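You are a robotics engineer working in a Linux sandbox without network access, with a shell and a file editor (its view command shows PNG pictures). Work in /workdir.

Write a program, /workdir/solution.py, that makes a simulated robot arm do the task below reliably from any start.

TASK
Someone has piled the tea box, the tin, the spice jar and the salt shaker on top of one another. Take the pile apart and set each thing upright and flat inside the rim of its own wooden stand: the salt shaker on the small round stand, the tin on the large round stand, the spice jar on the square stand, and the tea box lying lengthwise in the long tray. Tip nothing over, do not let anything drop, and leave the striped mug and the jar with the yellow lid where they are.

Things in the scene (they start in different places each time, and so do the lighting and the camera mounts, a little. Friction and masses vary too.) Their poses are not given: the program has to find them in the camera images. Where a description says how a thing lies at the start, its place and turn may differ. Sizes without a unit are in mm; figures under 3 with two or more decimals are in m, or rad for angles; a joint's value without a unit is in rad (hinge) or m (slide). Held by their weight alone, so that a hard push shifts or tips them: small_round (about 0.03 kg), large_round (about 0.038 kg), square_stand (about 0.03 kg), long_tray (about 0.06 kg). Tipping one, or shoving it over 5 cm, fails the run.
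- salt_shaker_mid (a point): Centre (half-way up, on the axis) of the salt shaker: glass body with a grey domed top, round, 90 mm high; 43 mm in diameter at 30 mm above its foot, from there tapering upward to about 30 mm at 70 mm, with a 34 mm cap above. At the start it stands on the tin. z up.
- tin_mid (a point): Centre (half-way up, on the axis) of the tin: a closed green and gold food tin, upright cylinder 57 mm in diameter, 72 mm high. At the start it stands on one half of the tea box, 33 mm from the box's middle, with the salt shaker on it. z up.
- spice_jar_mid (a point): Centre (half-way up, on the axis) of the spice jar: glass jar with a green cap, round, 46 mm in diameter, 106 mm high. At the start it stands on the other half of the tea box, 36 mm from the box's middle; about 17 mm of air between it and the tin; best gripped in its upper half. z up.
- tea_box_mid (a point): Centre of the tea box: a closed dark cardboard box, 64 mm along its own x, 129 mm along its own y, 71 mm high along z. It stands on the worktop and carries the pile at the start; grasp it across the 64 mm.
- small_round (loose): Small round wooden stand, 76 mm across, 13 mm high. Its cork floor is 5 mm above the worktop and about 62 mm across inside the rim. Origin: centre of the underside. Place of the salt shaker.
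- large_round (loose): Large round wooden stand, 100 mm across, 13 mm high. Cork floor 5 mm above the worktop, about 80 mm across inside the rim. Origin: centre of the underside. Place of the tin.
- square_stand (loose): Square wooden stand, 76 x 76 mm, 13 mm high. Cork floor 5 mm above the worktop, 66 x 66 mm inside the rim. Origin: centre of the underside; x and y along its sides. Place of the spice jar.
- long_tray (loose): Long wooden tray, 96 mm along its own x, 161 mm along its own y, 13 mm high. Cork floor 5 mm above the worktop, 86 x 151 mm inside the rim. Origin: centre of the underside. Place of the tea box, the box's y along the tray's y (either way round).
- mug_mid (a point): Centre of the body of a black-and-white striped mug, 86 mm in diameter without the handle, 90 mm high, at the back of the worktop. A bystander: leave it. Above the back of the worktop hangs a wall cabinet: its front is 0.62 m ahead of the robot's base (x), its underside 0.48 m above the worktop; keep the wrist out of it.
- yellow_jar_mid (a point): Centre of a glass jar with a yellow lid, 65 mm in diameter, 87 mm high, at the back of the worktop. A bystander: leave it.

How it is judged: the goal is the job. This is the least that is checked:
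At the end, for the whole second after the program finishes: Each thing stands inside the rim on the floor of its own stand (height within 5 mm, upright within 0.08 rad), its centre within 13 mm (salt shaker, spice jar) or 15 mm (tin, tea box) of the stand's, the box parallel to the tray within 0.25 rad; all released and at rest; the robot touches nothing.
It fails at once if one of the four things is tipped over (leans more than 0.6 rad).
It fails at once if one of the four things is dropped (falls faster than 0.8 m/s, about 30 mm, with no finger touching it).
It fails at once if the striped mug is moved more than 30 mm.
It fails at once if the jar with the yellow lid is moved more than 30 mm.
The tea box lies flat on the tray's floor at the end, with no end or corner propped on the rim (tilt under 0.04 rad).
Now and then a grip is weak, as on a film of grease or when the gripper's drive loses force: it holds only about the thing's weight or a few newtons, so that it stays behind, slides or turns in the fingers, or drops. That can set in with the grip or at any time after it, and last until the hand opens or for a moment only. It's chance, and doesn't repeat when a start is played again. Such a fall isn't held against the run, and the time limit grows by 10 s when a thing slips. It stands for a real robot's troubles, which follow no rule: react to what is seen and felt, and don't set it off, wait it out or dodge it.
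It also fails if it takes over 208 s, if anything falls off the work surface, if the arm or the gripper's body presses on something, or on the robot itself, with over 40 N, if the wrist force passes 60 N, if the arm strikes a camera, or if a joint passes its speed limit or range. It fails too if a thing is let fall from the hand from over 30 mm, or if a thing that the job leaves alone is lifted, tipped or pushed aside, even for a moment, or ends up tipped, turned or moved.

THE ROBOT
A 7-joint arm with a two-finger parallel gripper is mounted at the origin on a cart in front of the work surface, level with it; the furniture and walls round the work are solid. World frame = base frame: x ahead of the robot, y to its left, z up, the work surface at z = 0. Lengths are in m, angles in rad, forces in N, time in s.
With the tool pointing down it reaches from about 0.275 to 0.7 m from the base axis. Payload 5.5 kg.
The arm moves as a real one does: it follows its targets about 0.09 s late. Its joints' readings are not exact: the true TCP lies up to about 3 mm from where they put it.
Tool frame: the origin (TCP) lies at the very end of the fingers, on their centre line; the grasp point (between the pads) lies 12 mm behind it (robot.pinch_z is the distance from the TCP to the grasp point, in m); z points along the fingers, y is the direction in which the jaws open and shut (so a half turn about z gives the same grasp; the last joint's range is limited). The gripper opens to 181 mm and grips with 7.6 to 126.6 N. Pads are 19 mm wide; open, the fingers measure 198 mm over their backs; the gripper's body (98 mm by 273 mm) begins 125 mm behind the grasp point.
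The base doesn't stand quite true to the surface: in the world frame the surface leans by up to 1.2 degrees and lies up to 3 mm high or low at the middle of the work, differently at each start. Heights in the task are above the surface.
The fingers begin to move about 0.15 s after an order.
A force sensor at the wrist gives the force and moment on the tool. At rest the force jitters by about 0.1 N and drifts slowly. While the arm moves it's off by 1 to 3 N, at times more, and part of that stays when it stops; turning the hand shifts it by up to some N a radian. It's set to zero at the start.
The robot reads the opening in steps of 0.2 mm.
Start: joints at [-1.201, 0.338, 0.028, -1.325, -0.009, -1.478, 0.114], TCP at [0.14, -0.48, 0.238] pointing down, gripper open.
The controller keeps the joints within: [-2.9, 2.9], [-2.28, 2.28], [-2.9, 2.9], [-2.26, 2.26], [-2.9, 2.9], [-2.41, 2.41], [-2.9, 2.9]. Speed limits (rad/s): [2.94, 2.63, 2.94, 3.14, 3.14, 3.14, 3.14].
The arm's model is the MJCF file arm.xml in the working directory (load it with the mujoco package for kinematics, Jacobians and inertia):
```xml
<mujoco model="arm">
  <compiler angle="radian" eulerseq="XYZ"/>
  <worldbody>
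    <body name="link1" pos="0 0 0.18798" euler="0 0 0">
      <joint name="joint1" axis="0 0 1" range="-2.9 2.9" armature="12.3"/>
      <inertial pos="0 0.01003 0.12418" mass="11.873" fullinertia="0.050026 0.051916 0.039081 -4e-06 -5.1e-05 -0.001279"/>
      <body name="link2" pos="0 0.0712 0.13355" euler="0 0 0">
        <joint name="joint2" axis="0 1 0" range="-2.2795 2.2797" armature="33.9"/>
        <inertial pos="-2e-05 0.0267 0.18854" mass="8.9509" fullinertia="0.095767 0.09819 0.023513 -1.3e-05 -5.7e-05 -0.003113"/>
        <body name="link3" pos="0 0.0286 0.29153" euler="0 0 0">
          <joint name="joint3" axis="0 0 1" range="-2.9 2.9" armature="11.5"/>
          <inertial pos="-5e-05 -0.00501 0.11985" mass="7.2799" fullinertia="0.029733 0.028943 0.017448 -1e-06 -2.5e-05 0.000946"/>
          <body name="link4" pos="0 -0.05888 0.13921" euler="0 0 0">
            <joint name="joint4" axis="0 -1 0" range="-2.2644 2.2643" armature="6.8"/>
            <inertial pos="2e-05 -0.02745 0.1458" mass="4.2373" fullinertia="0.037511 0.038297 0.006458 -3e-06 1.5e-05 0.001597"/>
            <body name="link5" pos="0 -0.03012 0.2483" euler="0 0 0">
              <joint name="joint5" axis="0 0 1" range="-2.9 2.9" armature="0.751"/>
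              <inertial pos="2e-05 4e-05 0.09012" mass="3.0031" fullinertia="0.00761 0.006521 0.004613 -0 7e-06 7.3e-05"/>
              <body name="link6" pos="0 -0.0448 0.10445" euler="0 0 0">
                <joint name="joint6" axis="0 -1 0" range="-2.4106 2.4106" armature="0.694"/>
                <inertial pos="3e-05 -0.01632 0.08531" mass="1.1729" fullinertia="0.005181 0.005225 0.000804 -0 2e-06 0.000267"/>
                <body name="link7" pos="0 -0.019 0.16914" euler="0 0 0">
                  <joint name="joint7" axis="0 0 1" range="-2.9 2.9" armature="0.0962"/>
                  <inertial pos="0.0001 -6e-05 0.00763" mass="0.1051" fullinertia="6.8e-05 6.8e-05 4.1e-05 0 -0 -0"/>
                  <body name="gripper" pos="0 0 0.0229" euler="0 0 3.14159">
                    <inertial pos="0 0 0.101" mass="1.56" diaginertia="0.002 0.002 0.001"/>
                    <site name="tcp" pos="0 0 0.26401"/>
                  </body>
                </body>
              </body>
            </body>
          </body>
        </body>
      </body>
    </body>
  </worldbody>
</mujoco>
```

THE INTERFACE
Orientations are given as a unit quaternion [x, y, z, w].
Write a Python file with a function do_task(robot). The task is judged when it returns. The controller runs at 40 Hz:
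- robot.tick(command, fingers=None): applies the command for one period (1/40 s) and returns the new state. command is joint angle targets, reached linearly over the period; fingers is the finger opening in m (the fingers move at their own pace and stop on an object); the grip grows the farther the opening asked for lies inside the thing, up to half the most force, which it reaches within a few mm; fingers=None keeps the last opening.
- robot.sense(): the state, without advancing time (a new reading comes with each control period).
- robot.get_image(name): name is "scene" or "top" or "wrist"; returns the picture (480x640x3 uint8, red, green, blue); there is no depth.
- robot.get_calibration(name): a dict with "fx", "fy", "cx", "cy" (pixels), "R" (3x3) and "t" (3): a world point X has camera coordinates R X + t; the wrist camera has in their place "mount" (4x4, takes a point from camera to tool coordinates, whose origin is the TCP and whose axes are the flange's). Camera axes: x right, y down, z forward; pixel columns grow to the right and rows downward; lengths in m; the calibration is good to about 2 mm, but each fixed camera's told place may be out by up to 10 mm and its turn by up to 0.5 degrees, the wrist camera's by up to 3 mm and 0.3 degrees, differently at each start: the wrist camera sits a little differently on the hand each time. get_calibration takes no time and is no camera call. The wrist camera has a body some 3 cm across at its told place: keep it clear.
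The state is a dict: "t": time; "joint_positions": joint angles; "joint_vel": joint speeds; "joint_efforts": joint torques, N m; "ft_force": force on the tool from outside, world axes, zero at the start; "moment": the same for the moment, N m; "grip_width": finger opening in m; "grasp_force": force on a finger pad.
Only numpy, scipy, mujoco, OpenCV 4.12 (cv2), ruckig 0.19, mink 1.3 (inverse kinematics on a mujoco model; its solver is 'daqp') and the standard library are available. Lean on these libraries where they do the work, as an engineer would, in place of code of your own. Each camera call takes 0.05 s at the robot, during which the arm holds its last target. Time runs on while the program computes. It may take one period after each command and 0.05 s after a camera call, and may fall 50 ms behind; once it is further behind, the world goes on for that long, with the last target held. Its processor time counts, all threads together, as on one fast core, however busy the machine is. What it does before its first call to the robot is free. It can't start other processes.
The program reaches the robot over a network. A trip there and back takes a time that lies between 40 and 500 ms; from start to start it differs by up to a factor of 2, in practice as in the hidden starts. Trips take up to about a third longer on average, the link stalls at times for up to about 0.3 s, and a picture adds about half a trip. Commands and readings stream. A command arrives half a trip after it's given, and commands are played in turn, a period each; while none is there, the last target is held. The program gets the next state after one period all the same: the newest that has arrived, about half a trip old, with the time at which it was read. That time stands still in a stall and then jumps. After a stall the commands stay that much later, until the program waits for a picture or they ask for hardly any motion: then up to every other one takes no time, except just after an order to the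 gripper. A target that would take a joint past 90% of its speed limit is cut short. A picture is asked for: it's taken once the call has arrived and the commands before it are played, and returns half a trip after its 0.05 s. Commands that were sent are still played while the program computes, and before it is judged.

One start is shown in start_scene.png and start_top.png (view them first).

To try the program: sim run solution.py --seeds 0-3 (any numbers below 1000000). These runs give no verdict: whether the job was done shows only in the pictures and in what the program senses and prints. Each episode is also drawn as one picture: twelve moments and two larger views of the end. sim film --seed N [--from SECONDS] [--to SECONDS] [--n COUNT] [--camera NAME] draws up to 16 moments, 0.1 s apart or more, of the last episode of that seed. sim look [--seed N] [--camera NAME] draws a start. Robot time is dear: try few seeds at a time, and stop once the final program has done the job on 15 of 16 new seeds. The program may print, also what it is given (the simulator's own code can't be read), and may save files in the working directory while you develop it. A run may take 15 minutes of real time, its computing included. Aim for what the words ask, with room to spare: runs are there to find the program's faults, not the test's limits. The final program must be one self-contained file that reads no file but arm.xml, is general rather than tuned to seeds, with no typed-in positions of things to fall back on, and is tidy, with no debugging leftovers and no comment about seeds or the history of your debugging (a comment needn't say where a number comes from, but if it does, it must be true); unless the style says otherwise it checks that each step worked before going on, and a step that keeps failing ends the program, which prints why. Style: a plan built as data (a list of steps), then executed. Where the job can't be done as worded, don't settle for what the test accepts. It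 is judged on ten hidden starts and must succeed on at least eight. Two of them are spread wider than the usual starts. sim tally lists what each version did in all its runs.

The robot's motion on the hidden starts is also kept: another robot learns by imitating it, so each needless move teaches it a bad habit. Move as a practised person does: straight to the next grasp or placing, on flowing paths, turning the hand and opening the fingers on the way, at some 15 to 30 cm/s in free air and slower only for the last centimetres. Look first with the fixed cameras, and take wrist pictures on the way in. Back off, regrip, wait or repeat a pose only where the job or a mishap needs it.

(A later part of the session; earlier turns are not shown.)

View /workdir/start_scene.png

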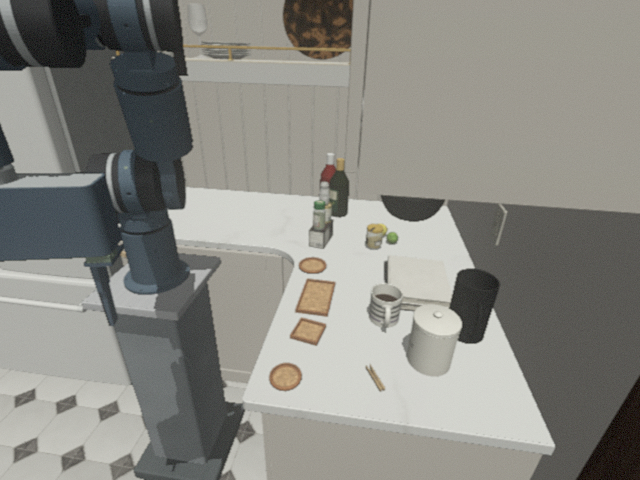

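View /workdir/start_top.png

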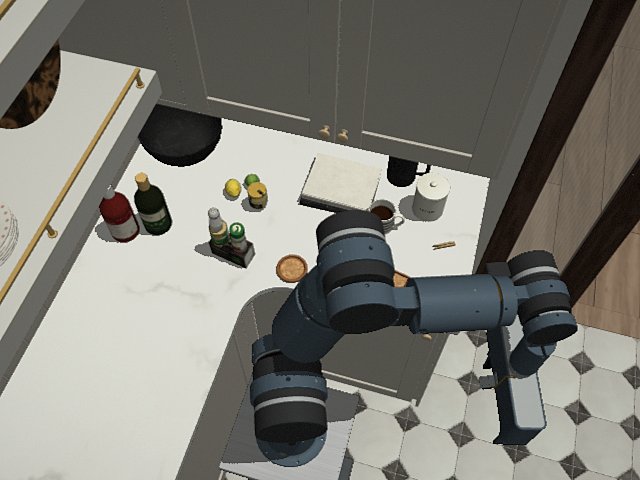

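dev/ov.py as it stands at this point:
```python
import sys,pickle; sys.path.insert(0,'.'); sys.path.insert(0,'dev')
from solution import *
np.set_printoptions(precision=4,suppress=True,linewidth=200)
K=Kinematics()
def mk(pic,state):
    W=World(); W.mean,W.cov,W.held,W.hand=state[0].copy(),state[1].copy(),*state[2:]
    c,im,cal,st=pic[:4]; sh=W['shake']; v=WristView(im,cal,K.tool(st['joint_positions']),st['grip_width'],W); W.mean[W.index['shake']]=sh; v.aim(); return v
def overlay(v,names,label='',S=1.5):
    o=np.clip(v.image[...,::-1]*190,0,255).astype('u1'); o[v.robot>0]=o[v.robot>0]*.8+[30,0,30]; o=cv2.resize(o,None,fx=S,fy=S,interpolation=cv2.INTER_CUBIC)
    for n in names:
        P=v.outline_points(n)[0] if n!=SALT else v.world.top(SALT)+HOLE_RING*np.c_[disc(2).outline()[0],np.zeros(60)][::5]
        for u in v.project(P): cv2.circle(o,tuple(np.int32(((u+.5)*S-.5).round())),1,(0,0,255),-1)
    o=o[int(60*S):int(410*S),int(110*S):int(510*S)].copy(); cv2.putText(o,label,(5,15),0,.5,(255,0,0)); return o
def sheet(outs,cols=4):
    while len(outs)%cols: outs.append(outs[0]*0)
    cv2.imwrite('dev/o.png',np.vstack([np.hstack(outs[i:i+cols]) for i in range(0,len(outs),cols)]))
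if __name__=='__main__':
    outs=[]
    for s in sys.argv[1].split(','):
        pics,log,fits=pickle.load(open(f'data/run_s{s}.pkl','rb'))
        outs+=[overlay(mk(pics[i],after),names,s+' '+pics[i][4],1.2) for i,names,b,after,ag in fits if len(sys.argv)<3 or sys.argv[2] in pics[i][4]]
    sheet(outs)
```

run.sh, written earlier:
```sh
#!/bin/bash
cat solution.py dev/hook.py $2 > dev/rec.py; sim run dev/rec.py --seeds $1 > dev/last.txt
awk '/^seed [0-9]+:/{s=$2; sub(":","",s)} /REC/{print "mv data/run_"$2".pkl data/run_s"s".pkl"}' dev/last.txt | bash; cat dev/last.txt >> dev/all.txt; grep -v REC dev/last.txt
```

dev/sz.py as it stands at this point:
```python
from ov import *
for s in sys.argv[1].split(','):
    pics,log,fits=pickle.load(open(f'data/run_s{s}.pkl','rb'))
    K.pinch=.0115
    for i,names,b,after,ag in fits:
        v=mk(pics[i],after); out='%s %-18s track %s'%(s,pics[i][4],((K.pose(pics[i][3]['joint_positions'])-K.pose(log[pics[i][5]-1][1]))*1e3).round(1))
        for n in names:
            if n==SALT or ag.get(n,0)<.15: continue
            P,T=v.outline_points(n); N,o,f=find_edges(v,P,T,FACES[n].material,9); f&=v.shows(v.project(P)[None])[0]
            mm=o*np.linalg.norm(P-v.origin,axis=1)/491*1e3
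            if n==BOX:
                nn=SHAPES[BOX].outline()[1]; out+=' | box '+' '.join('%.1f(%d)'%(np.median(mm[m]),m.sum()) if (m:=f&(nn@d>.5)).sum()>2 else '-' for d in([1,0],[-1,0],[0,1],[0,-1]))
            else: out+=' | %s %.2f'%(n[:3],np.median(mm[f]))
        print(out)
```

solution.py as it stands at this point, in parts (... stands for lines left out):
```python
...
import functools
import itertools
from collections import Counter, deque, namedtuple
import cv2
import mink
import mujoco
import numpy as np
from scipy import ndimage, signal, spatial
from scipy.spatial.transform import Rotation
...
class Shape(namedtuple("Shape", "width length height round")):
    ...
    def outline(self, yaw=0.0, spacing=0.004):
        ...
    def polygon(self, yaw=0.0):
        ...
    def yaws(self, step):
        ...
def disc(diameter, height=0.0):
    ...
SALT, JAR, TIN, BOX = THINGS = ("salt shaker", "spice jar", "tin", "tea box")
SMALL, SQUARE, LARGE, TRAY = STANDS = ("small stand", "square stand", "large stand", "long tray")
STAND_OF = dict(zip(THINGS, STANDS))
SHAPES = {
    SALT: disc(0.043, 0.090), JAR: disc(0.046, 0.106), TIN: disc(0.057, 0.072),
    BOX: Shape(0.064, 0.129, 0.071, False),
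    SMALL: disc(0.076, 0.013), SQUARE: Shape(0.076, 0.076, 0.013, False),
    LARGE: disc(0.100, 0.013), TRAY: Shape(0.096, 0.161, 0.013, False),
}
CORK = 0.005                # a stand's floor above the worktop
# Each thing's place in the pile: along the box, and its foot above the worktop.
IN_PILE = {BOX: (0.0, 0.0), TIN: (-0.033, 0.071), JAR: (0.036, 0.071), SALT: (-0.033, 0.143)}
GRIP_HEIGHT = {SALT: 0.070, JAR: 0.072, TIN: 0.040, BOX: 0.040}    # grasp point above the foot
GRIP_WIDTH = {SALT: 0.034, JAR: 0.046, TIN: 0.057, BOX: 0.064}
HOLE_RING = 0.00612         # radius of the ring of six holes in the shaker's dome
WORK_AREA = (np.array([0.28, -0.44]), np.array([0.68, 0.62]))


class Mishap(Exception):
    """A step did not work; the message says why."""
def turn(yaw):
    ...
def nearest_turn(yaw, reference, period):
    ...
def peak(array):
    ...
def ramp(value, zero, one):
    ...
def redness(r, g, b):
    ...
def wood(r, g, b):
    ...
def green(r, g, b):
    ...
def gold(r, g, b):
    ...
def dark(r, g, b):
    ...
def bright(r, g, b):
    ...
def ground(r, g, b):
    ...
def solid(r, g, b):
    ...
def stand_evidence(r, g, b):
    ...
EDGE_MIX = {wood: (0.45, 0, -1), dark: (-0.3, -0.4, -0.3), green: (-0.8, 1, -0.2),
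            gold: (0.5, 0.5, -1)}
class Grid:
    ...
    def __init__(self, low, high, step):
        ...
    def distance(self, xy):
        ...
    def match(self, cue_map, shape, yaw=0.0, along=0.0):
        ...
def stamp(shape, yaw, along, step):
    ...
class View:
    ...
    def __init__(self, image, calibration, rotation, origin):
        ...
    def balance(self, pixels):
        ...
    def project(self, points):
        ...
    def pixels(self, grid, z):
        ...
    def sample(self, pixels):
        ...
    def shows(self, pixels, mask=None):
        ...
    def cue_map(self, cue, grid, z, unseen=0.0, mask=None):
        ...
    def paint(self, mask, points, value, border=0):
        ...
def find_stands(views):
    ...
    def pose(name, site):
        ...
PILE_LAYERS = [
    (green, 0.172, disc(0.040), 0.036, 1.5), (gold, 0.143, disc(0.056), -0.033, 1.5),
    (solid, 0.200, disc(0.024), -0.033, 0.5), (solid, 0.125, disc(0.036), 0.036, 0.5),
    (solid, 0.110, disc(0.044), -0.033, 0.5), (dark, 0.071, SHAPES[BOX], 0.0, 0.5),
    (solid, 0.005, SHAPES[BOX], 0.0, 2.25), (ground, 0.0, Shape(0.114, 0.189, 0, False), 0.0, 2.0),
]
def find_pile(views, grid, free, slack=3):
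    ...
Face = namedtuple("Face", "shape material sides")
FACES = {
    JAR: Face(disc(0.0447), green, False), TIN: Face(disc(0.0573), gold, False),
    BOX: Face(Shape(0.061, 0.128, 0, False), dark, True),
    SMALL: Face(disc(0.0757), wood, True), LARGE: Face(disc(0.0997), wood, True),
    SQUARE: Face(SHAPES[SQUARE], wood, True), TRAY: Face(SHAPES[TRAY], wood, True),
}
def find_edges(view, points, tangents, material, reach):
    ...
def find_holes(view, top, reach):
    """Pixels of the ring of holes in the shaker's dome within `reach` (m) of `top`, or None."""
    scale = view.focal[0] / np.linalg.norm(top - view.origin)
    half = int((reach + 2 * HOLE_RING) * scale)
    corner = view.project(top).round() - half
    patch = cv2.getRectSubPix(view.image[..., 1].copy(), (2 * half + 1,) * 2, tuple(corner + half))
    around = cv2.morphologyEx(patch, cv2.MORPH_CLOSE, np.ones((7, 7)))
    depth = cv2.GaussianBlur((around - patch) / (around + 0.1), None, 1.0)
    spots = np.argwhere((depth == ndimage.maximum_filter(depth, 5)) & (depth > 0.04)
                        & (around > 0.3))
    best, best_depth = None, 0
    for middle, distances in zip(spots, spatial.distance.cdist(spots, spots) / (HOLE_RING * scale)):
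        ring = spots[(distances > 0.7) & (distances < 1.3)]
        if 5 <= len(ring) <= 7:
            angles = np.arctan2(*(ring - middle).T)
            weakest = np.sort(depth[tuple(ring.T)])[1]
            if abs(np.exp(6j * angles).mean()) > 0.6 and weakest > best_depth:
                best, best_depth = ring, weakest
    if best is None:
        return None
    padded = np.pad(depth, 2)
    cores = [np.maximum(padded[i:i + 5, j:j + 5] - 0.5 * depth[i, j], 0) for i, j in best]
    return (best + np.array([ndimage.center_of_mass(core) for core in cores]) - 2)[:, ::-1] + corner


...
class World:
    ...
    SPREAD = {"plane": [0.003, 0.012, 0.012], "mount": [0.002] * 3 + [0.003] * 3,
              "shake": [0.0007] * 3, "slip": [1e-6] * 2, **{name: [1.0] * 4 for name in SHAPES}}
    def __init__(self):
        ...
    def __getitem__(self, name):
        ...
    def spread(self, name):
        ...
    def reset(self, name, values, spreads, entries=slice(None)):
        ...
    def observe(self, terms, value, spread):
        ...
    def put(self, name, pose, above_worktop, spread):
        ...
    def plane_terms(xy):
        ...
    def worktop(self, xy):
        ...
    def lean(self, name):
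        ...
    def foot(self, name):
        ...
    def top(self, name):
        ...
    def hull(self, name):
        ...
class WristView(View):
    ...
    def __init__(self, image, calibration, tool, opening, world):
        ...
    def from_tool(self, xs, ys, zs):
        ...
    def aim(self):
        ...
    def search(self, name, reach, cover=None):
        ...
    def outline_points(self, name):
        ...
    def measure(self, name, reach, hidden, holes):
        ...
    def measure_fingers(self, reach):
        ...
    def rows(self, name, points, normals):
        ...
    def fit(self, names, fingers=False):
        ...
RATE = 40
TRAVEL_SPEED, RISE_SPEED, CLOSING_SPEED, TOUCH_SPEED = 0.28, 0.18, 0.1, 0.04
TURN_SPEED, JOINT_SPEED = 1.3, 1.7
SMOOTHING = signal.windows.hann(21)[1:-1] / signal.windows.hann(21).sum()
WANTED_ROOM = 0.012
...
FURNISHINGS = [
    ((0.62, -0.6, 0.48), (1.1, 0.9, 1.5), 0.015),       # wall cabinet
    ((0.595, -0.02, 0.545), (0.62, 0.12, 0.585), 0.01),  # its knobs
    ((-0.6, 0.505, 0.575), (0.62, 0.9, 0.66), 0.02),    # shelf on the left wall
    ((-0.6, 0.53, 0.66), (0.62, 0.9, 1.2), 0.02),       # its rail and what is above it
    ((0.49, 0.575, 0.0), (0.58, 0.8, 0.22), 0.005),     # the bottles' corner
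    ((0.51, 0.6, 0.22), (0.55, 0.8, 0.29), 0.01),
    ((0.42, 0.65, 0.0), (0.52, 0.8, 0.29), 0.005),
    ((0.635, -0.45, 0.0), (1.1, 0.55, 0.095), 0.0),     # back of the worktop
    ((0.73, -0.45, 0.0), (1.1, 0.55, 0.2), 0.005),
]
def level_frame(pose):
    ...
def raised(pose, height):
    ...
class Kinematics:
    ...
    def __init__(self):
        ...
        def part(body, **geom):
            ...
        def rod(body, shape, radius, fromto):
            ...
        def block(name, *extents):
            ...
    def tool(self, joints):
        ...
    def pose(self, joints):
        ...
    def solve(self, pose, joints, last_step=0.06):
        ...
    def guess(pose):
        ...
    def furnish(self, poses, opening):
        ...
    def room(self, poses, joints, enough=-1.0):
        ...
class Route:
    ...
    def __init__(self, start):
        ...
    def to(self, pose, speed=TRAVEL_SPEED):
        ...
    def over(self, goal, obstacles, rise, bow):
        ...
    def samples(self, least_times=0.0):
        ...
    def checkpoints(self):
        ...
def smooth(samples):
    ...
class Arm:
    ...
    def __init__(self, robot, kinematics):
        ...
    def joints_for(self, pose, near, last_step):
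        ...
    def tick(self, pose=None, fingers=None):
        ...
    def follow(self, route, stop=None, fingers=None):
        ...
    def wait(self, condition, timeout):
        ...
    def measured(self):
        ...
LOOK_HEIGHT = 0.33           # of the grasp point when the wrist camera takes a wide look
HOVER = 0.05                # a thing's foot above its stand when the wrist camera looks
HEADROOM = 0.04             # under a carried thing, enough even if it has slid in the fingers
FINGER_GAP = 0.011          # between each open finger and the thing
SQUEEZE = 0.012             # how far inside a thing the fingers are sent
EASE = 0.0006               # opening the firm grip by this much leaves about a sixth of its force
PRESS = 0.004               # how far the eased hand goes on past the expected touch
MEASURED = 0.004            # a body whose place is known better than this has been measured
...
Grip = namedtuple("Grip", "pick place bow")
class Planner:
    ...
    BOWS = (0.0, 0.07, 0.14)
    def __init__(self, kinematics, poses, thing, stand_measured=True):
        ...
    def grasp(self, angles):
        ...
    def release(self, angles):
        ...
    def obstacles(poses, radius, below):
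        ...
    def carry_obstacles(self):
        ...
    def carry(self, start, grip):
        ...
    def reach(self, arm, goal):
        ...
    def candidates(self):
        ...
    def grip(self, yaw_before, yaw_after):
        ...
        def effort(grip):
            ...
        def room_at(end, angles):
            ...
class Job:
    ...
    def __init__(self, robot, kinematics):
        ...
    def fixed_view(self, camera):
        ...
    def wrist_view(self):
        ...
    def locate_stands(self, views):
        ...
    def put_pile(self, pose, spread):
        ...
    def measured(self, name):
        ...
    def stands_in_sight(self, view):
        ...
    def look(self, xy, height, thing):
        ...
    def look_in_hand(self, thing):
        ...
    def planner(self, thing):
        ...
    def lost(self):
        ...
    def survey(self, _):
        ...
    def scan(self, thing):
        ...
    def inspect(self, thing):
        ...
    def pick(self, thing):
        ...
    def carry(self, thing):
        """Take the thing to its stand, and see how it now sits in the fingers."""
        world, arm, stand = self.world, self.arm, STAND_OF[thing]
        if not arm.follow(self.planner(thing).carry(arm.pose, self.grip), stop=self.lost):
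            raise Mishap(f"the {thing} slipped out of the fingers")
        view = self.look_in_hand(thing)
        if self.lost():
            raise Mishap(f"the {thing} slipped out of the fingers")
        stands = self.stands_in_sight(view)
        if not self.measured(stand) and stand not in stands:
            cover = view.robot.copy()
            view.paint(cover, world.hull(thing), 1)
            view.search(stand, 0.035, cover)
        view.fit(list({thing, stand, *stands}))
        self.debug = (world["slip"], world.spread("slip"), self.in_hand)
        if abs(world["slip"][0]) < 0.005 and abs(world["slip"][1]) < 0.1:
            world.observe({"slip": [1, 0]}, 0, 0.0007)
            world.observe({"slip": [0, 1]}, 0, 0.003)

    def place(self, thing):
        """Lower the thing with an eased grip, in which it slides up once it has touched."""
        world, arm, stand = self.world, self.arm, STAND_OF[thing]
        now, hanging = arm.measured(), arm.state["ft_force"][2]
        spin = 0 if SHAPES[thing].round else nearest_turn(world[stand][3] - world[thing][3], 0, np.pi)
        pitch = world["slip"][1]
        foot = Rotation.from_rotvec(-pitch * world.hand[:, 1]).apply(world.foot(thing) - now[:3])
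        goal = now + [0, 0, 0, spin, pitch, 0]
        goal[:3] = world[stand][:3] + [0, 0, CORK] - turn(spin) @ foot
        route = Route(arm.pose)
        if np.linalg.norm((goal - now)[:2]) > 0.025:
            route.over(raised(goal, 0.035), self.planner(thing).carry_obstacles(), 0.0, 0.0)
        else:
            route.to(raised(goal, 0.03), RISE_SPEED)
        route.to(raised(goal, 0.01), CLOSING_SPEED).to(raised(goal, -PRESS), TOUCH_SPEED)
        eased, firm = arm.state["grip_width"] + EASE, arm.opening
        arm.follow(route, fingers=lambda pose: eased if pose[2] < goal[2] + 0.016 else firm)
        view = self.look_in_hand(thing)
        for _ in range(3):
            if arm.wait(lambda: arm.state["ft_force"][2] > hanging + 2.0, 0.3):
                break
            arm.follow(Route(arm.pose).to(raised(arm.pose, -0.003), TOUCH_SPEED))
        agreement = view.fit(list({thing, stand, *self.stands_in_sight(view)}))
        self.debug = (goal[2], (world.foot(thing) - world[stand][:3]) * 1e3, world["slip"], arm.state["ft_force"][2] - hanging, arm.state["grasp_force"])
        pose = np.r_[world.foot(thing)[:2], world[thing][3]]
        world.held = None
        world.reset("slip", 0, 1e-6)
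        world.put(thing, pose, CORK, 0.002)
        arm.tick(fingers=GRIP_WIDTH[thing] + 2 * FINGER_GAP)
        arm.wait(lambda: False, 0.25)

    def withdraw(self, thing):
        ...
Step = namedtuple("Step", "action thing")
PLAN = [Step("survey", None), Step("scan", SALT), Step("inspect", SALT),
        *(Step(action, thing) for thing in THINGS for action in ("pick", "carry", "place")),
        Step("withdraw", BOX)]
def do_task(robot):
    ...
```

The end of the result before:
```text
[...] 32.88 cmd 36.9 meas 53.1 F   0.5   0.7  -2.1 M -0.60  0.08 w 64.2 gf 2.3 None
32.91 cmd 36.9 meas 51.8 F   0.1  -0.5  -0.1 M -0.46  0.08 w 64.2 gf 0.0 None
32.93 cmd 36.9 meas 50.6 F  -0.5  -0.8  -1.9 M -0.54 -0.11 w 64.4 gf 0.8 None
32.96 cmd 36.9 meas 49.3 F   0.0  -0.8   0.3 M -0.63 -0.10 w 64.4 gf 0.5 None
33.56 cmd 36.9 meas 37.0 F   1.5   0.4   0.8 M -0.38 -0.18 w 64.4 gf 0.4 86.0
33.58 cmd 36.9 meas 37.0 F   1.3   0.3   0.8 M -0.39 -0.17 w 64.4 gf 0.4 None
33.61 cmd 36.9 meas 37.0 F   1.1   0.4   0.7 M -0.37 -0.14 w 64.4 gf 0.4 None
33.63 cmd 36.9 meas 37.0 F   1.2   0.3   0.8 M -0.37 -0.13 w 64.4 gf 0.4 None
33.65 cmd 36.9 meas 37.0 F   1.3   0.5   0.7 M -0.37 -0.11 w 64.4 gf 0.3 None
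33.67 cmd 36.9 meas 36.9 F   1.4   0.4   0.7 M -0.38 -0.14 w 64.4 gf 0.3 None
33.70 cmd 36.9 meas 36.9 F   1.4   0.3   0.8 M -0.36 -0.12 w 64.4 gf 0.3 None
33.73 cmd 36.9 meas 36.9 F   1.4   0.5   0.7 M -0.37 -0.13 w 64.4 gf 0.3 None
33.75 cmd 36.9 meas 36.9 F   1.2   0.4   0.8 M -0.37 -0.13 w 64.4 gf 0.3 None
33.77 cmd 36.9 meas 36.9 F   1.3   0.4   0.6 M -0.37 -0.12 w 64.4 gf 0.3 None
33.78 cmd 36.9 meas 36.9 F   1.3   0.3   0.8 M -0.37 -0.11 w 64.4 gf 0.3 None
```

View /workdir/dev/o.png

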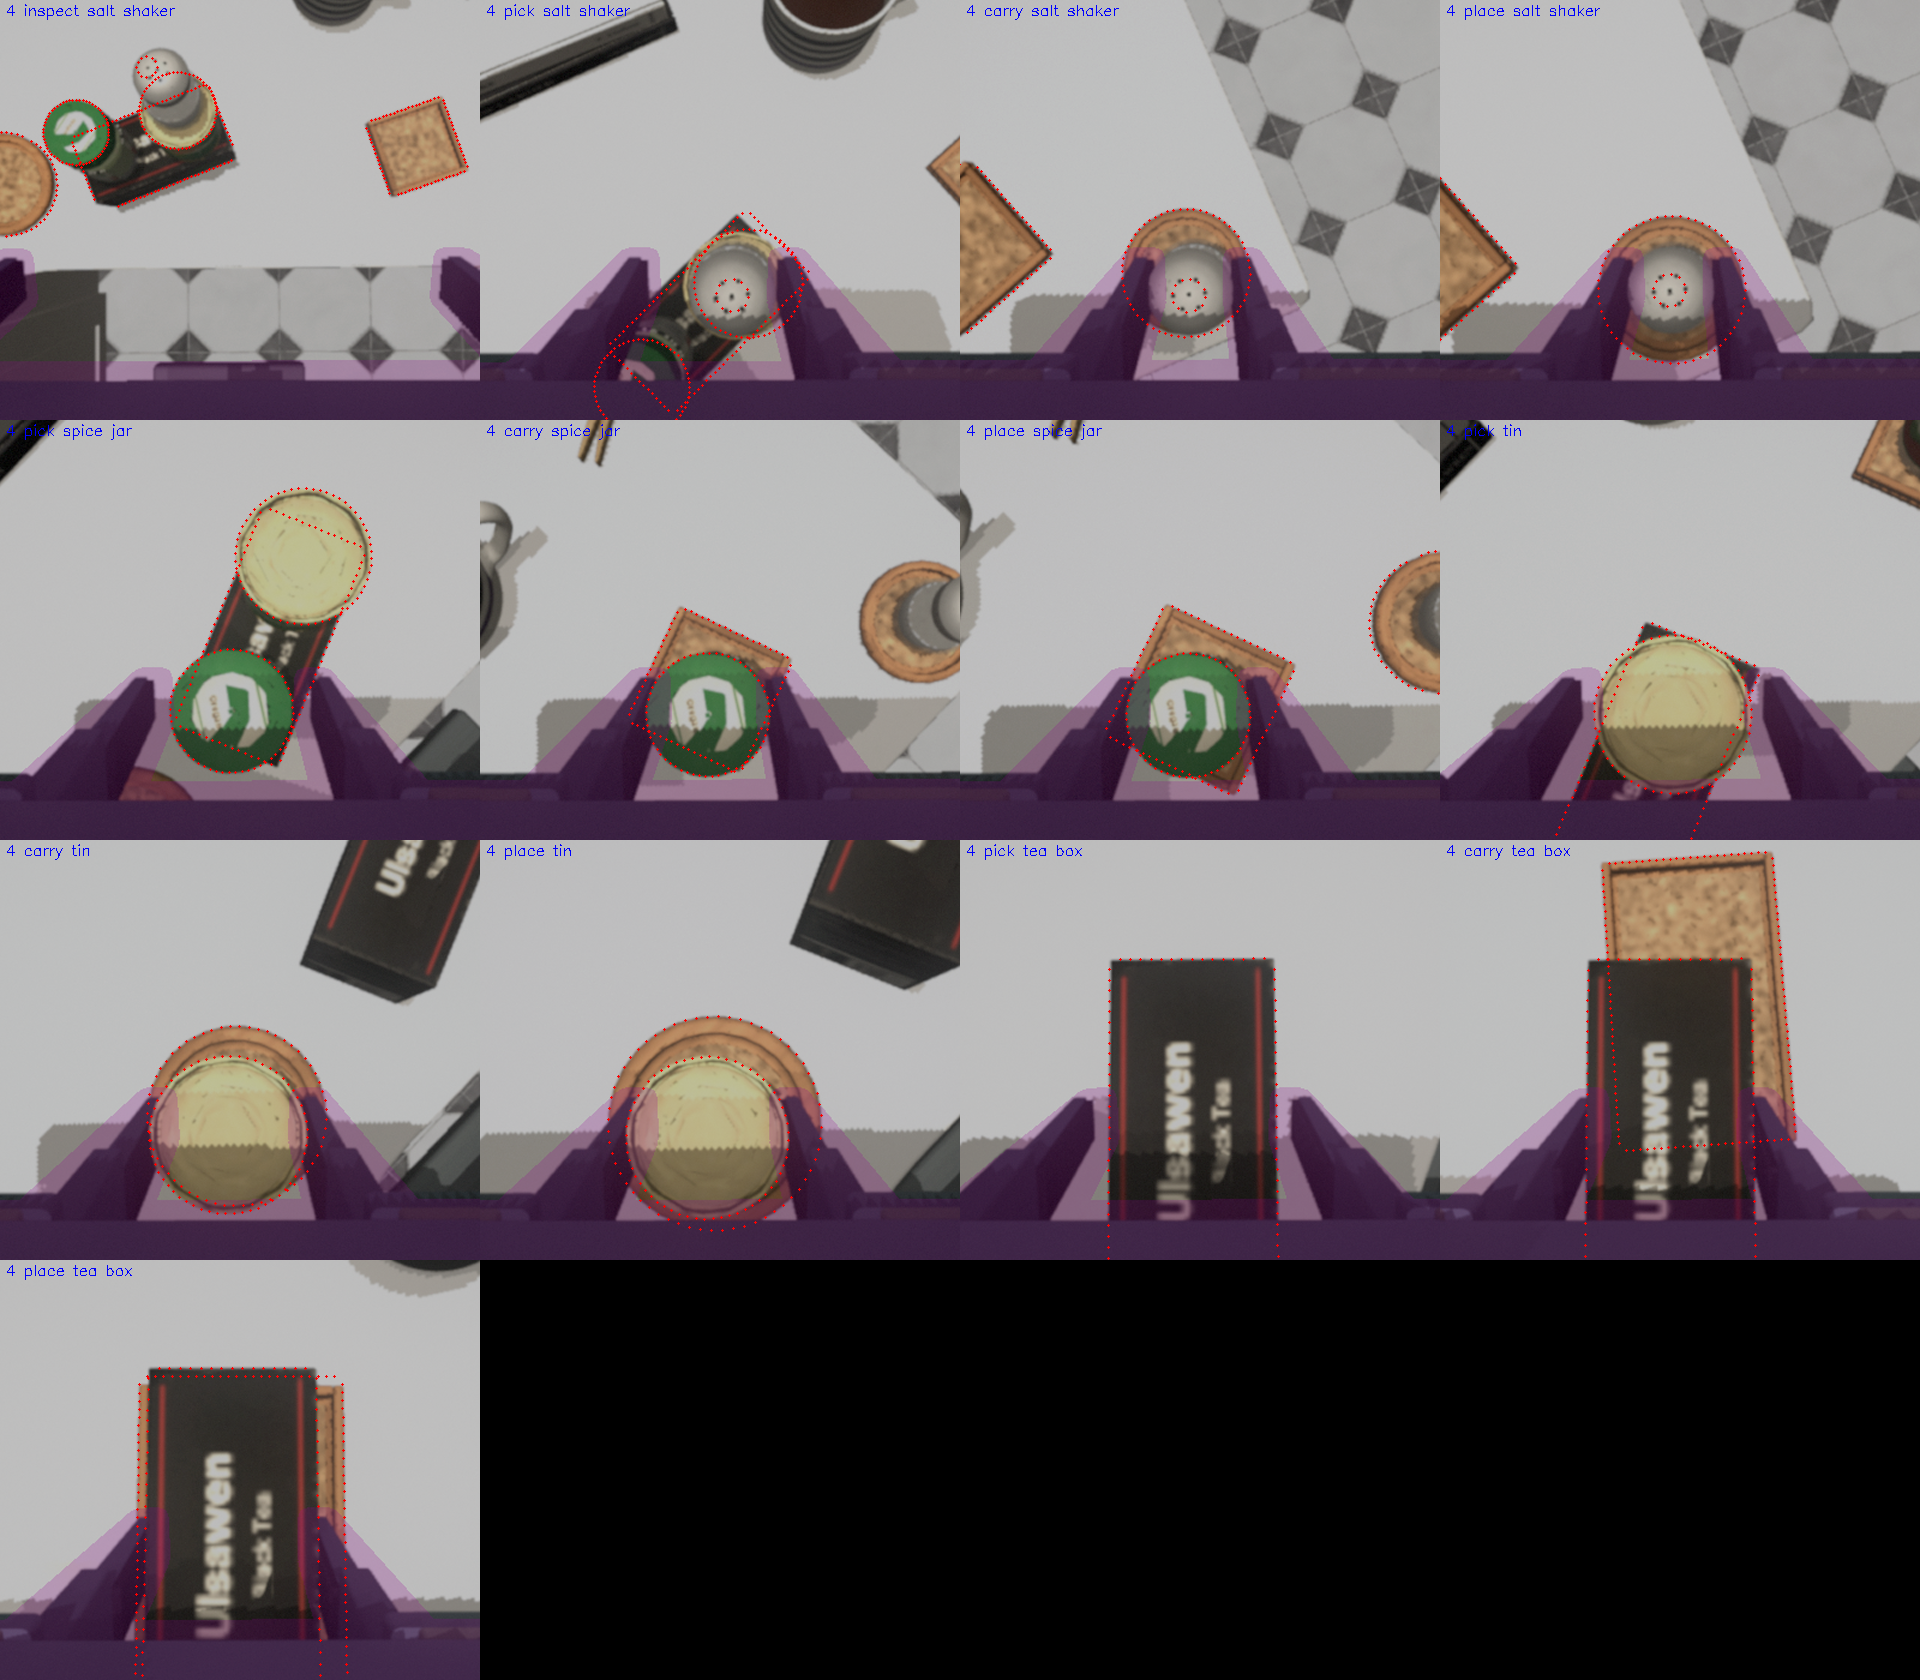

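```bash
cd /workdir; mkdir -p keep; for s in 4 6 9 20; do cp data/run_s$s.pkl keep/a$s.pkl; done; cat > dev/hz.py <<'E'
from ov import *
outs=[]
for s in sys.argv[1].split(','):
    pics,log,fits=pickle.load(open(f'data/run_s{s}.pkl','rb'))
    for i,names,b,after,ag in fits:
        if SALT not in names: continue
        v=mk(pics[i],after); c=v.project(v.world.top(SALT)); h=find_holes(v,v.world.top(SALT),.025)
        p=cv2.getRectSubPix(v.image,(81,81),tuple(c)); o=cv2.resize(np.clip(p[...,::-1]*190,0,255).astype('u1'),None,fx=4,fy=4,interpolation=cv2.INTER_CUBIC)
        if h is not None:
            for u in h: cv2.circle(o,tuple(np.int32((u-c+40.5)*4)),8,(0,0,255),1)
        cv2.putText(o,s+pics[i][4],(5,15),0,.5,(255,0,0)); outs.append(o)
sheet(outs,6)
E
python dev/hz.py 4,6,9,20
cat > dev/probe.py <<'E'
def _probe(self,thing):
    arm,planner=self.arm,self.planner(thing); g=planner.grip(arm.pose[3],None); grasp=planner.grasp(g.pick)
    arm.follow(planner.reach(arm,raised(grasp,planner.clear)),fingers=lambda _:.05)
    for dz in (.018,.014,.01,.006,.002,-.002,-.008,-.016,-.026,-.036):
        arm.follow(Route(arm.pose).to(raised(grasp,dz),.05)); arm.tick(fingers=.02); arm.wait(lambda:False,.8)
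        print('tip %.1f w %.1f'%((arm.measured()[2]-self.world[SALT][2]-.0112)*1e3,arm.state['grip_width']*1e3),arm.state['grasp_force'],arm.state['ft_force'])
        arm.tick(fingers=.055); arm.wait(lambda:False,.3)
Job.probe=_probe
PLAN[:]=PLAN[:3]+[Step('probe',SALT)]
E
bash dev/run.sh 9 dev/probe.py
```

View /workdir/dev/o.png

```text
seed 9: ran (26.09 s, 0.12 s of it while the program computed)
  peaks (forces smoothed over 0.04 s; joint_speed as a share of its limit): {'wrist_N': 3.09, 'joint_speed': 0.35}
  printed:
      0.0 survey None  
            fit sma 1.00 lar 1.00 lon 1.00 fin 1.00
      0.0 scan salt shaker  
            fit sal 1.00 spi 1.00 tin 0.58 tea 0.53 squ 1.00 lon 1.00 fin 0.66
      3.3 inspect salt shaker [ 0.404   0.3808 -0.0031  2.8902] plane [-0.004   0.0021  0.0035] mount [-0.0008  0.0011  0.0015  0.0002 -0.0053  0.0019] 
    tip 76.6 w 30.5 63.26890455871762 [-0.4028  0.2381 -0.4593]
    tip 72.8 w 31.6 63.28833318926627 [-0.3382  0.1217 -0.3166]
    tip 68.5 w 32.1 63.29331320116044 [-0.3371  0.2914 -0.2629]
    tip 64.8 w 32.3 63.288448903369954 [-0.2913  0.1442  1.316 ]
    tip 60.5 w 32.3 62.973730621888535 [-0.1807  0.3567 -0.0857]
    tip 56.9 w 32.8 62.5603364409823 [-0.2571  0.4996  1.6288]
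    tip 50.4 w 34.2 62.465019791670784 [-0.1704 -0.0457 -0.4696]
    tip 42.8 w 36.4 62.432451505810604 [-0.3938  0.1324 -1.2688]
    tip 32.3 w 39.4 62.91958904984982 [-0.2633  0.3884 -0.5539]
    tip 22.7 w 40.5 63.30070324474946 [-0.57    0.3869  0.4265]
seed 9 drawn, picture: /workdir/pics/film_50_9.png
1 run
```

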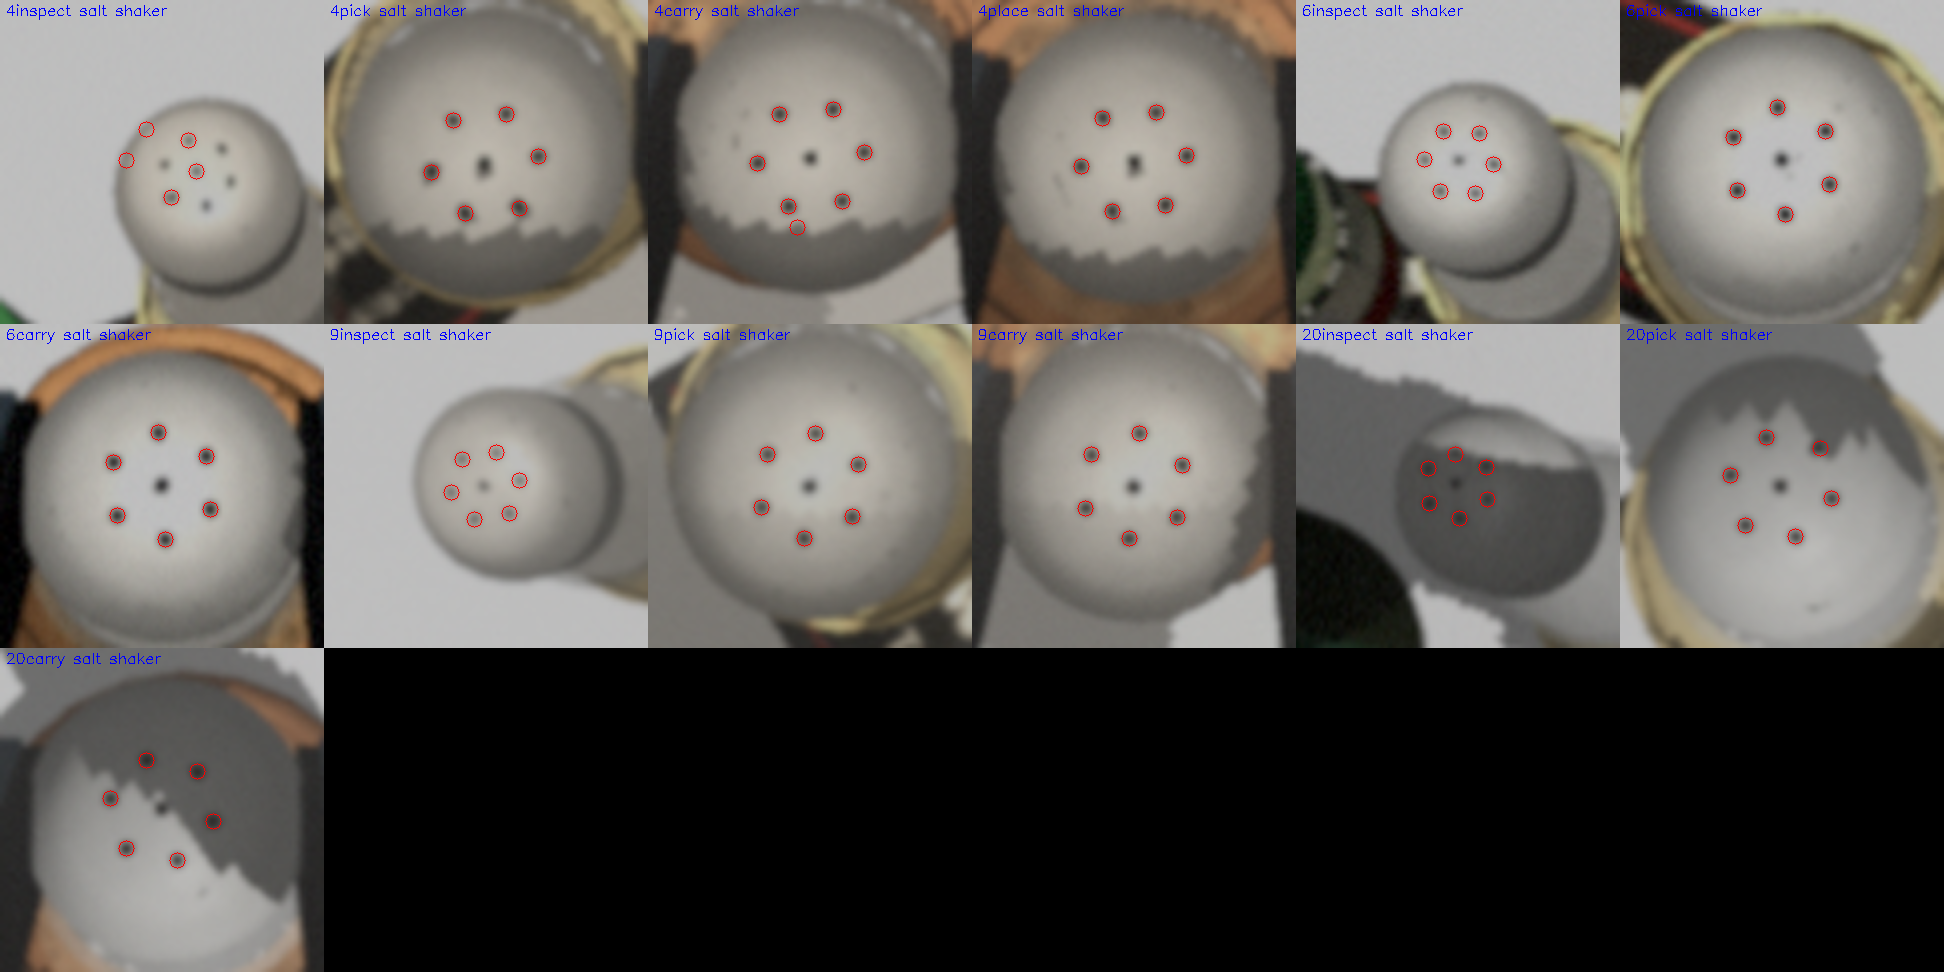

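```bash
cd /workdir; cat > dev/ed.py <<'E'
s=open('solution.py').read()
def rep(a,b):
    global s
    assert s.count(a)>=1,a
    s=s.replace(a,b)
def between(a,b,new):
    global s
    i=s.index(a);j=s.index(b,i); s=s[:i]+new+s[j:]
def done(): open('solution.py','w').write(s)
E
python - <<'E'
exec(open('dev/ed.py').read())
between('    spots = np.argwhere(','    padded = np.pad(depth','''    spots = np.argwhere((depth == ndimage.maximum_filter(depth, 5)) & (depth > 0.025)
                        & (around > 0.15))
    places, strength = spots @ [1, 1j], np.minimum(depth[tuple(spots.T)], 0.08)
    best, best_score = None, 0
    spacing = np.abs(np.abs(places[:, None] - places) / (HOLE_RING * scale) - 0.98)
    for middle, first in np.argwhere(spacing < 0.2):
        slots = places[middle] + (places[first] - places[middle]) * np.exp(1j * np.pi / 3 * np.arange(6))
        misses = np.abs(slots[:, None] - places) / (HOLE_RING * scale)
        hit = misses.min(1) < 0.22
        ring = misses.argmin(1)[hit]
        score = strength[middle] + strength[ring] @ (1 - 2 * misses.min(1)[hit])
        if hit.sum() >= 5 and score > best_score:
            best, best_score = spots[ring], score
    if best is None:
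        return None
''')
rep("SALT: 0.070, JAR","SALT: 0.076, JAR"); rep("GRIP_WIDTH = {SALT: 0.034","GRIP_WIDTH = {SALT: 0.033")
between("EASE = ","PRESS =","""# Opening the firm grip by this much leaves about 10 N; the softer the thing, the more it takes.
EASE = {SALT: 0.0006, JAR: 0.0004, TIN: 0.0004, BOX: 0.0002}
""")
rep("+ EASE, arm","+ EASE[thing], arm")
rep("raised(goal, -PRESS)","raised(goal, -PRESS * (thing != SALT))")
rep("""        view = self.look_in_hand(thing)
        for _ in range(3):""","""        arm.wait(lambda: False, 0.5)
        view = self.look_in_hand(thing)
        for _ in range(3):""")
done()
E
python dev/hz.py 4,6,20; cp dev/o.png dev/o2.png; bash dev/run.sh 0,1,6,9,20,14 | grep -v fit
```

```text
seed 0: ran (37.9 s, 0.17 s of it while the program computed)
  peaks (forces smoothed over 0.04 s; joint_speed as a share of its limit): {'wrist_N': 17.43, 'joint_speed': 0.27}
  printed:
      0.0 survey None  
      0.0 scan salt shaker  
      3.3 inspect salt shaker [ 0.54    0.1089 -0.0031 -0.1169] plane [-0.0031 -0.0028  0.0111] mount [-0.0015 -0.0011  0.0022  0.0005 -0.0005  0.002 ] 
      5.1 pick salt shaker [0.   0.25 0.   0.   0.25 0.   0.  ] w 0.0323 F 65 
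      6.9 carry salt shaker  (array([-0.0023, -0.0216]), array([0.0034, 0.0655]), array([-0.0004, -0.    , -0.0751]))
      9.6 place salt shaker off [-1.98 -1.54  5.05 -1.56] (np.float64(0.07164708744185169), array([-1.9754, -1.5402,  5.2559]), array([-0.0025,  0.05  ]), np.float64(14.084936289188411), 10.528171675503486)
            touch at 1.6 peak 15.4
     11.8 pick spice jar [0.8  0.25 0.   0.8  0.25 0.   0.  ] w 0.0456 F 63 
     15.3 carry spice jar  (array([ 0.0005, -0.0215]), array([0.0016, 0.0287]), array([-0.0004,  0.    , -0.0733]))
     17.2 place spice jar off [ 3.67 -0.12  4.96 -1.12] (np.float64(0.07788320618639727), array([ 3.6737, -0.1248,  6.2591]), array([ 0.0034, -0.0022]), np.float64(17.862333120150225), 8.068672462832183)
            touch at -1.1 peak 18.7
     19.8 pick tin [0.8  0.25 0.   0.8  0.25 0.   0.  ] w 0.0566 F 63 
     22.6 carry tin  (array([-0.0015, -0.0772]), array([0.0015, 0.0269]), array([-0.0007, -0.    , -0.0403]))
     24.7 place tin off [ 4.23  3.2   4.99 -0.76] (np.float64(0.04016552513585648), array([4.2308, 3.1985, 8.6926]), array([ 0.0064, -0.088 ]), np.float64(4.111680821522146), 1.1498532257974148)
            touch at 3.8 peak 5.1
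     26.9 pick tea box [ 1.46  0.3  -0.03  1.4   0.3  -0.    0.  ] w 0.0642 F 63 
     29.8 carry tea box  (array([0.0021, 0.0029]), array([0.0015, 0.0229]), array([-0.0003,  0.    , -0.0404]))
     33.0 place tea box off [-1.14  0.81  5.09 -3.13] (np.float64(0.046279849421782246), array([-1.1357,  0.812 ,  6.0615]), array([0.0054, 0.0104]), np.float64(2.8560594529925303), 0.31690592877566814)
            touch at None peak 3.4
     35.4 withdraw tea box  
seed 1: ran (38.85 s, 0.6 s of it while the program computed)
  peaks (forces smoothed over 0.04 s; joint_speed as a share of its limit): {'wrist_N': 23.23, 'joint_speed': 0.55}
  printed:
      0.0 survey None  
      0.0 scan salt shaker  
      0.0 inspect salt shaker [ 0.5661 -0.0907 -0.0071 -2.8552] plane [-0.0041 -0.0036  0.0145] mount [ 0.0008 -0.0011  0.0018 -0.0003  0.0005  0.0016] 
      3.6 pick salt shaker [0.  0.4 0.  0.  0.4 0.  0. ] w 0.0323 F 63 
      5.7 carry salt shaker  (array([-0.0018,  0.0124]), array([0.0035, 0.0667]), array([-0.0006, -0.    , -0.0764]))
      8.3 place salt shaker off [-1.96 -1.24  5.07 -1.56] (np.float64(0.07423250182810066), array([-1.9575, -1.2368,  5.8827]), array([-0.0014,  0.0593]), np.float64(23.340553754609044), 10.797135378331575)
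            touch at 2.3 peak 23.6
     10.5 pick spice jar [-0.4  0.4  0.  -0.4  0.4  0.   0. ] w 0.0456 F 64 
     13.3 carry spice jar  (array([0.0011, 0.028 ]), array([0.0016, 0.0304]), array([-0.0002,  0.    , -0.0728]))
     16.4 place spice jar off [-1.55  3.56  5.04 -3.31] (np.float64(0.07353401091406775), array([-1.5512,  3.5561,  4.8286]), array([0.002 , 0.0426]), np.float64(12.093686089932), 8.1591361728033)
            touch at -2.8 peak 17.1
     19.0 pick tin [-0.4   0.25  0.   -0.4   0.25  0.    0.  ] w 0.0566 F 63 
     22.0 carry tin  (array([0.0022, 0.0054]), array([0.0014, 0.034 ]), array([ 0.0002, -0.    , -0.0407]))
     24.2 place tin off [-0.47  1.5   5.08 -1.97] (np.float64(0.03696505931668894), array([-0.4662,  1.4985,  9.1602]), array([0.0085, 0.0645]), np.float64(7.784890778901277), 3.1392085924744606)
            touch at 1.3 peak 8.3
     26.6 pick tea box [-1.29  0.45  0.    1.55  0.45 -0.    0.  ] w 0.0638 F 63 
     29.8 carry tea box  (array([0.0001, 0.0166]), array([0.0014, 0.0158]), array([ 0.0004, -0.    , -0.0403]))
     33.8 place tea box off [ 3.07  0.29  5.01 -3.15] (np.float64(0.041031452463360235), array([3.0723, 0.2891, 5.3643]), array([0.0022, 0.021 ]), np.float64(19.537907064241338), 11.33584912866354)
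            touch at -1.6 peak 26.3
     36.4 withdraw tea box  
seed 6: ran (43.45 s, 0.23 s of it while the program computed)
  peaks (forces smoothed over 0.04 s; joint_speed as a share of its limit): {'wrist_N': 33.54, 'joint_speed': 0.39}
  printed:
      0.0 survey None  
      0.0 scan salt shaker  
      3.4 inspect salt shaker [ 0.5679  0.4014 -0.0015 -0.0406] plane [-0.0065 -0.0048  0.0174] mount [-0.0009  0.0002  0.0038  0.0022 -0.0035  0.0041] 
      5.9 pick salt shaker [0.4 0.4 0.  0.4 0.4 0.  0. ] w 0.0324 F 63 
      7.9 carry salt shaker  (array([-0.0018,  0.0531]), array([0.0036, 0.0675]), array([-0.0004, -0.    , -0.078 ]))
     11.1 place salt shaker off [-1.33 -1.68  4.91 -1.16] (np.float64(0.0740151310030741), array([-1.3288, -1.685 ,  7.1412]), array([0.    , 0.0423]), np.float64(33.28840282782757), 14.041601165081374)
            touch at 4.0 peak 33.8
     13.4 pick spice jar [1.2  0.25 0.   1.2  0.25 0.   0.14] w 0.0458 F 63 
     17.5 carry spice jar  (array([ 0.0021, -0.0439]), array([0.0017, 0.0241]), array([ 0.0005,  0.    , -0.0733]))
     19.9 place spice jar off [ 3.09  2.86  4.87 -0.65] (np.float64(0.07251256756624447), array([3.0941, 2.8561, 7.3239]), array([ 0.0052, -0.0236]), np.float64(26.247842220485136), 11.150055304169655)
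            touch at 1.2 peak 26.2
     22.2 pick tin [1.2  0.25 0.   1.2  0.25 0.   0.  ] w 0.0566 F 63 
     24.6 carry tin  (array([ 0.0019, -0.0153]), array([0.0014, 0.0354]), array([-0.0001,  0.    , -0.0402]))
     28.5 place tin off [ 1.02 -0.05  4.89 -0.37] (np.float64(0.03432593599399632), array([ 1.0231, -0.0525, 10.9959]), array([ 0.0115, -0.0323]), np.float64(22.454151397438274), 8.970328643918037)
            touch at 5.6 peak 25.7
     30.8 pick tea box [ 1.53  0.15 -0.06  1.49  0.15 -0.03  0.  ] w 0.0657 F 62 
     35.5 carry tea box  (array([0.0029, 0.0034]), array([0.0014, 0.0153]), array([ 0.0004,  0.    , -0.0413]))
     38.7 place tea box off [-1.4  -0.1   5.08 -3.14] (np.float64(0.03949579229072291), array([-1.3984, -0.1012,  7.1027]), array([0.0071, 0.0041]), np.float64(9.607041677436861), 3.418777196384326)
            touch at -1.6 peak 9.7
     41.0 withdraw tea box  
seed 9: ran (40.27 s, 0.18 s of it while the program computed)
  peaks (forces smoothed over 0.04 s; joint_speed as a share of its limit): {'wrist_N': 41.31, 'joint_speed': 0.4}
  printed:
      0.0 survey None  
      0.0 scan salt shaker  
      3.4 inspect salt shaker [ 0.4041  0.3804 -0.0033  2.8902] plane [-0.0042  0.003   0.0037] mount [-0.001   0.001   0.0025  0.0001 -0.0052  0.0019] 
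      5.5 pick salt shaker [0.8  0.25 0.   0.8  0.25 0.   0.  ] w 0.0324 F 63 
      7.6 carry salt shaker  (array([-0.0039, -0.0486]), array([0.0035, 0.0705]), array([-0.0007,  0.    , -0.0785]))
     10.8 place salt shaker off [ 3.97  0.49  5.29 -0.78] (np.float64(0.07817885668325172), array([3.9737, 0.4912, 4.8636]), array([-0.0023, -0.0139]), np.float64(25.973875049192245), 12.526940926854877)
            touch at 2.9 peak 26.0
     12.8 pick spice jar [0.8  0.25 0.   0.8  0.25 0.   0.  ] w 0.0456 F 63 
     16.2 carry spice jar  (array([ 0.0005, -0.0398]), array([0.0017, 0.0251]), array([-0.0008, -0.    , -0.0736]))
     18.1 place spice jar off [ 2.45  1.49  5.21 -0.82] (np.float64(0.07308235208237272), array([2.4542, 1.4898, 3.6546]), array([0.0012, 0.0036]), np.float64(12.05667596266332), 7.722372114658356)
            touch at -2.4 peak 17.2
     20.3 pick tin [0.8  0.25 0.   0.8  0.25 0.   0.  ] w 0.0566 F 63 
     23.0 carry tin  (array([ 0.0001, -0.0033]), array([0.0015, 0.0367]), array([-0.001 , -0.    , -0.0412]))
     26.7 place tin off [ 1.74  0.5   5.07 -0.79] (np.float64(0.04164900360372769), array([1.7378, 0.5025, 8.1961]), array([ 0.0059, -0.035 ]), np.float64(14.63166762648668), 6.1793361604213715)
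            touch at 1.5 peak 14.7
     29.0 pick tea box [ 1.32  0.15 -0.    1.39  0.15 -0.03  0.  ] w 0.0638 F 63 
     33.1 carry tea box  (array([-0.0007,  0.0159]), array([0.0016, 0.0213]), array([-0.001 , -0.    , -0.0409]))
     35.6 place tea box off [ 4.63 -1.39  4.59 -3.14] (np.float64(0.04172112161998617), array([ 4.6284, -1.3899, 11.1784]), array([ 0.0078, -0.0067]), np.float64(43.70883079594132), 25.32083884724898)
            touch at -1.4 peak 45.2
     37.9 withdraw tea box  
seed 20: stopped at 40.25 s: the force at the wrist passed 60 N (40.25 s, 0.23 s of it while the program computed)
  peaks (forces smoothed over 0.04 s; joint_speed as a share of its limit): {'wrist_N': 62.01, 'joint_speed': 0.44}
  printed:
      0.0 survey None  
      0.0 scan salt shaker  
      3.4 inspect salt shaker [ 0.5163  0.4366 -0.0063  2.8181] plane [-0.0067 -0.0041  0.0014] mount [-0.0017  0.0002  0.0026  0.0004  0.0012  0.0015] 
      5.7 pick salt shaker [0.8 0.4 0.  0.8 0.4 0.  0. ] w 0.0323 F 63 
      8.0 carry salt shaker  (array([-0.0022,  0.0559]), array([0.0037, 0.0681]), array([ 0.001 ,  0.    , -0.0802]))
     11.8 place salt shaker off [-3.13 -4.04  5.21 -0.79] (np.float64(0.08059480298468365), array([-3.1251, -4.0411,  6.3761]), array([-0.001 ,  0.0603]), np.float64(20.641631913491494), 9.07437398237363)
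            touch at 3.0 peak 20.9
     13.9 pick spice jar [0.8  0.25 0.   0.8  0.25 0.   0.  ] w 0.0458 F 63 
     17.9 carry spice jar  (array([-0.0006,  0.0247]), array([0.0017, 0.0313]), array([-0.0001,  0.    , -0.0726]))
     19.7 place spice jar off [ 0.07 -1.77  5.   -2.  ] (np.float64(0.0692630897555854), array([ 0.0657, -1.7718,  6.1807]), array([0.0037, 0.0288]), np.float64(21.562069210348724), 9.217594563961029)
            touch at 0.5 peak 21.7
     21.9 pick tin [0.8 0.4 0.  0.8 0.4 0.  0. ] w 0.0568 F 64 
     24.6 carry tin  (array([0.0014, 0.0279]), array([0.0015, 0.0296]), array([ 0.0006, -0.    , -0.0391]))
     28.6 place tin off [-1.24 -2.3   4.87 -0.77] (np.float64(0.04021294932396489), array([-1.2416, -2.2995,  8.8629]), array([0.0078, 0.0625]), np.float64(18.051251234017514), 7.894827201962471)
            touch at 4.2 peak 20.5
     30.9 pick tea box [ 1.24  0.3  -0.    1.56  0.3  -0.1   0.  ] w 0.0638 F 63 
     35.7 carry tea box  (array([ 0.0015, -0.0222]), array([0.0015, 0.0227]), array([-0.0003,  0.    , -0.0409]))
     39.1 place tea box off [ 1.94  0.41 55.4   0.01] 
seed 14: ran (45.25 s, 0.15 s of it while the program computed)
  peaks (forces smoothed over 0.04 s; joint_speed as a share of its limit): {'wrist_N': 24.36, 'joint_speed': 0.51}
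  printed:
      0.0 survey None  
      0.0 scan salt shaker  
      3.4 inspect salt shaker [ 0.5257  0.4585 -0.0039  0.3162] plane [-0.0039 -0.0036  0.0004] mount [-0.0004 -0.0004  0.0017  0.0004 -0.004   0.0007] 
      5.5 pick salt shaker [0.8 0.4 0.  0.8 0.4 0.  0. ] w 0.0320 F 62 
      7.5 carry salt shaker  (array([-0.001 ,  0.0582]), array([0.0037, 0.0659]), array([-0.    ,  0.    , -0.0825]))
     11.4 place salt shaker off [-1.81 -3.17  5.1  -0.78] (np.float64(0.0880561201043373), array([-1.8129, -3.1664,  5.8354]), array([-0.0011,  0.0432]), np.float64(10.939251184844043), 10.837916139075787)
            touch at -3.6 peak 26.3
     15.3 pick spice jar [1.2  0.4  0.   1.2  0.4  0.   0.07] w 0.0456 F 63 
     20.2 carry spice jar  (array([0.0006, 0.0413]), array([0.0018, 0.0315]), array([ 0.0001,  0.    , -0.0727]))
     22.8 place spice jar off [ 0.27 -2.45  5.06 -0.77] (np.float64(0.0711816260024753), array([ 0.2676, -2.4475,  4.8655]), array([0.0025, 0.0209]), np.float64(18.984369073395275), 8.703376650810242)
            touch at -0.9 peak 19.6
     25.0 pick tin [1.2  0.25 0.   1.2  0.25 0.   0.  ] w 0.0566 F 63 
     27.7 carry tin  (array([0.0009, 0.0265]), array([0.0015, 0.0362]), array([-0.    ,  0.    , -0.0411]))
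     31.1 place tin off [ 1.96 -1.61  5.57 -0.36] (np.float64(0.04196933579258068), array([ 1.96  , -1.6101,  6.7321]), array([0.0046, 0.0032]), np.float64(15.978827890007553), 6.853675298641271)
            touch at -0.7 peak 16.1
     33.3 pick tea box [ 1.89  0.3  -0.06  1.35  0.3  -0.    0.  ] w 0.0649 F 63 
     37.3 carry tea box  (array([0.0098, 0.0036]), array([0.0015, 0.0221]), array([ 0.    ,  0.    , -0.0409]))
     40.5 place tea box off [-3.95 -1.1   4.76 -3.14] (np.float64(0.03111275279188177), array([-3.9497, -1.101 , 10.308 ]), array([0.0189, 0.0287]), np.float64(2.8138537864899913), 0.23483212105929852)
            touch at 11.7 peak 33.5
     42.8 withdraw tea box  
seed 0 drawn, picture: /workdir/pics/film_56_0.png
seed 1 drawn, picture: /workdir/pics/film_56_1.png
seed 6 drawn, picture: /workdir/pics/film_56_6.png
seed 9 drawn, picture: /workdir/pics/film_56_9.png
seed 14 drawn, picture: /workdir/pics/film_56_14.png
seed 20 drawn, picture: /workdir/pics/film_56_20.png
6 run
```

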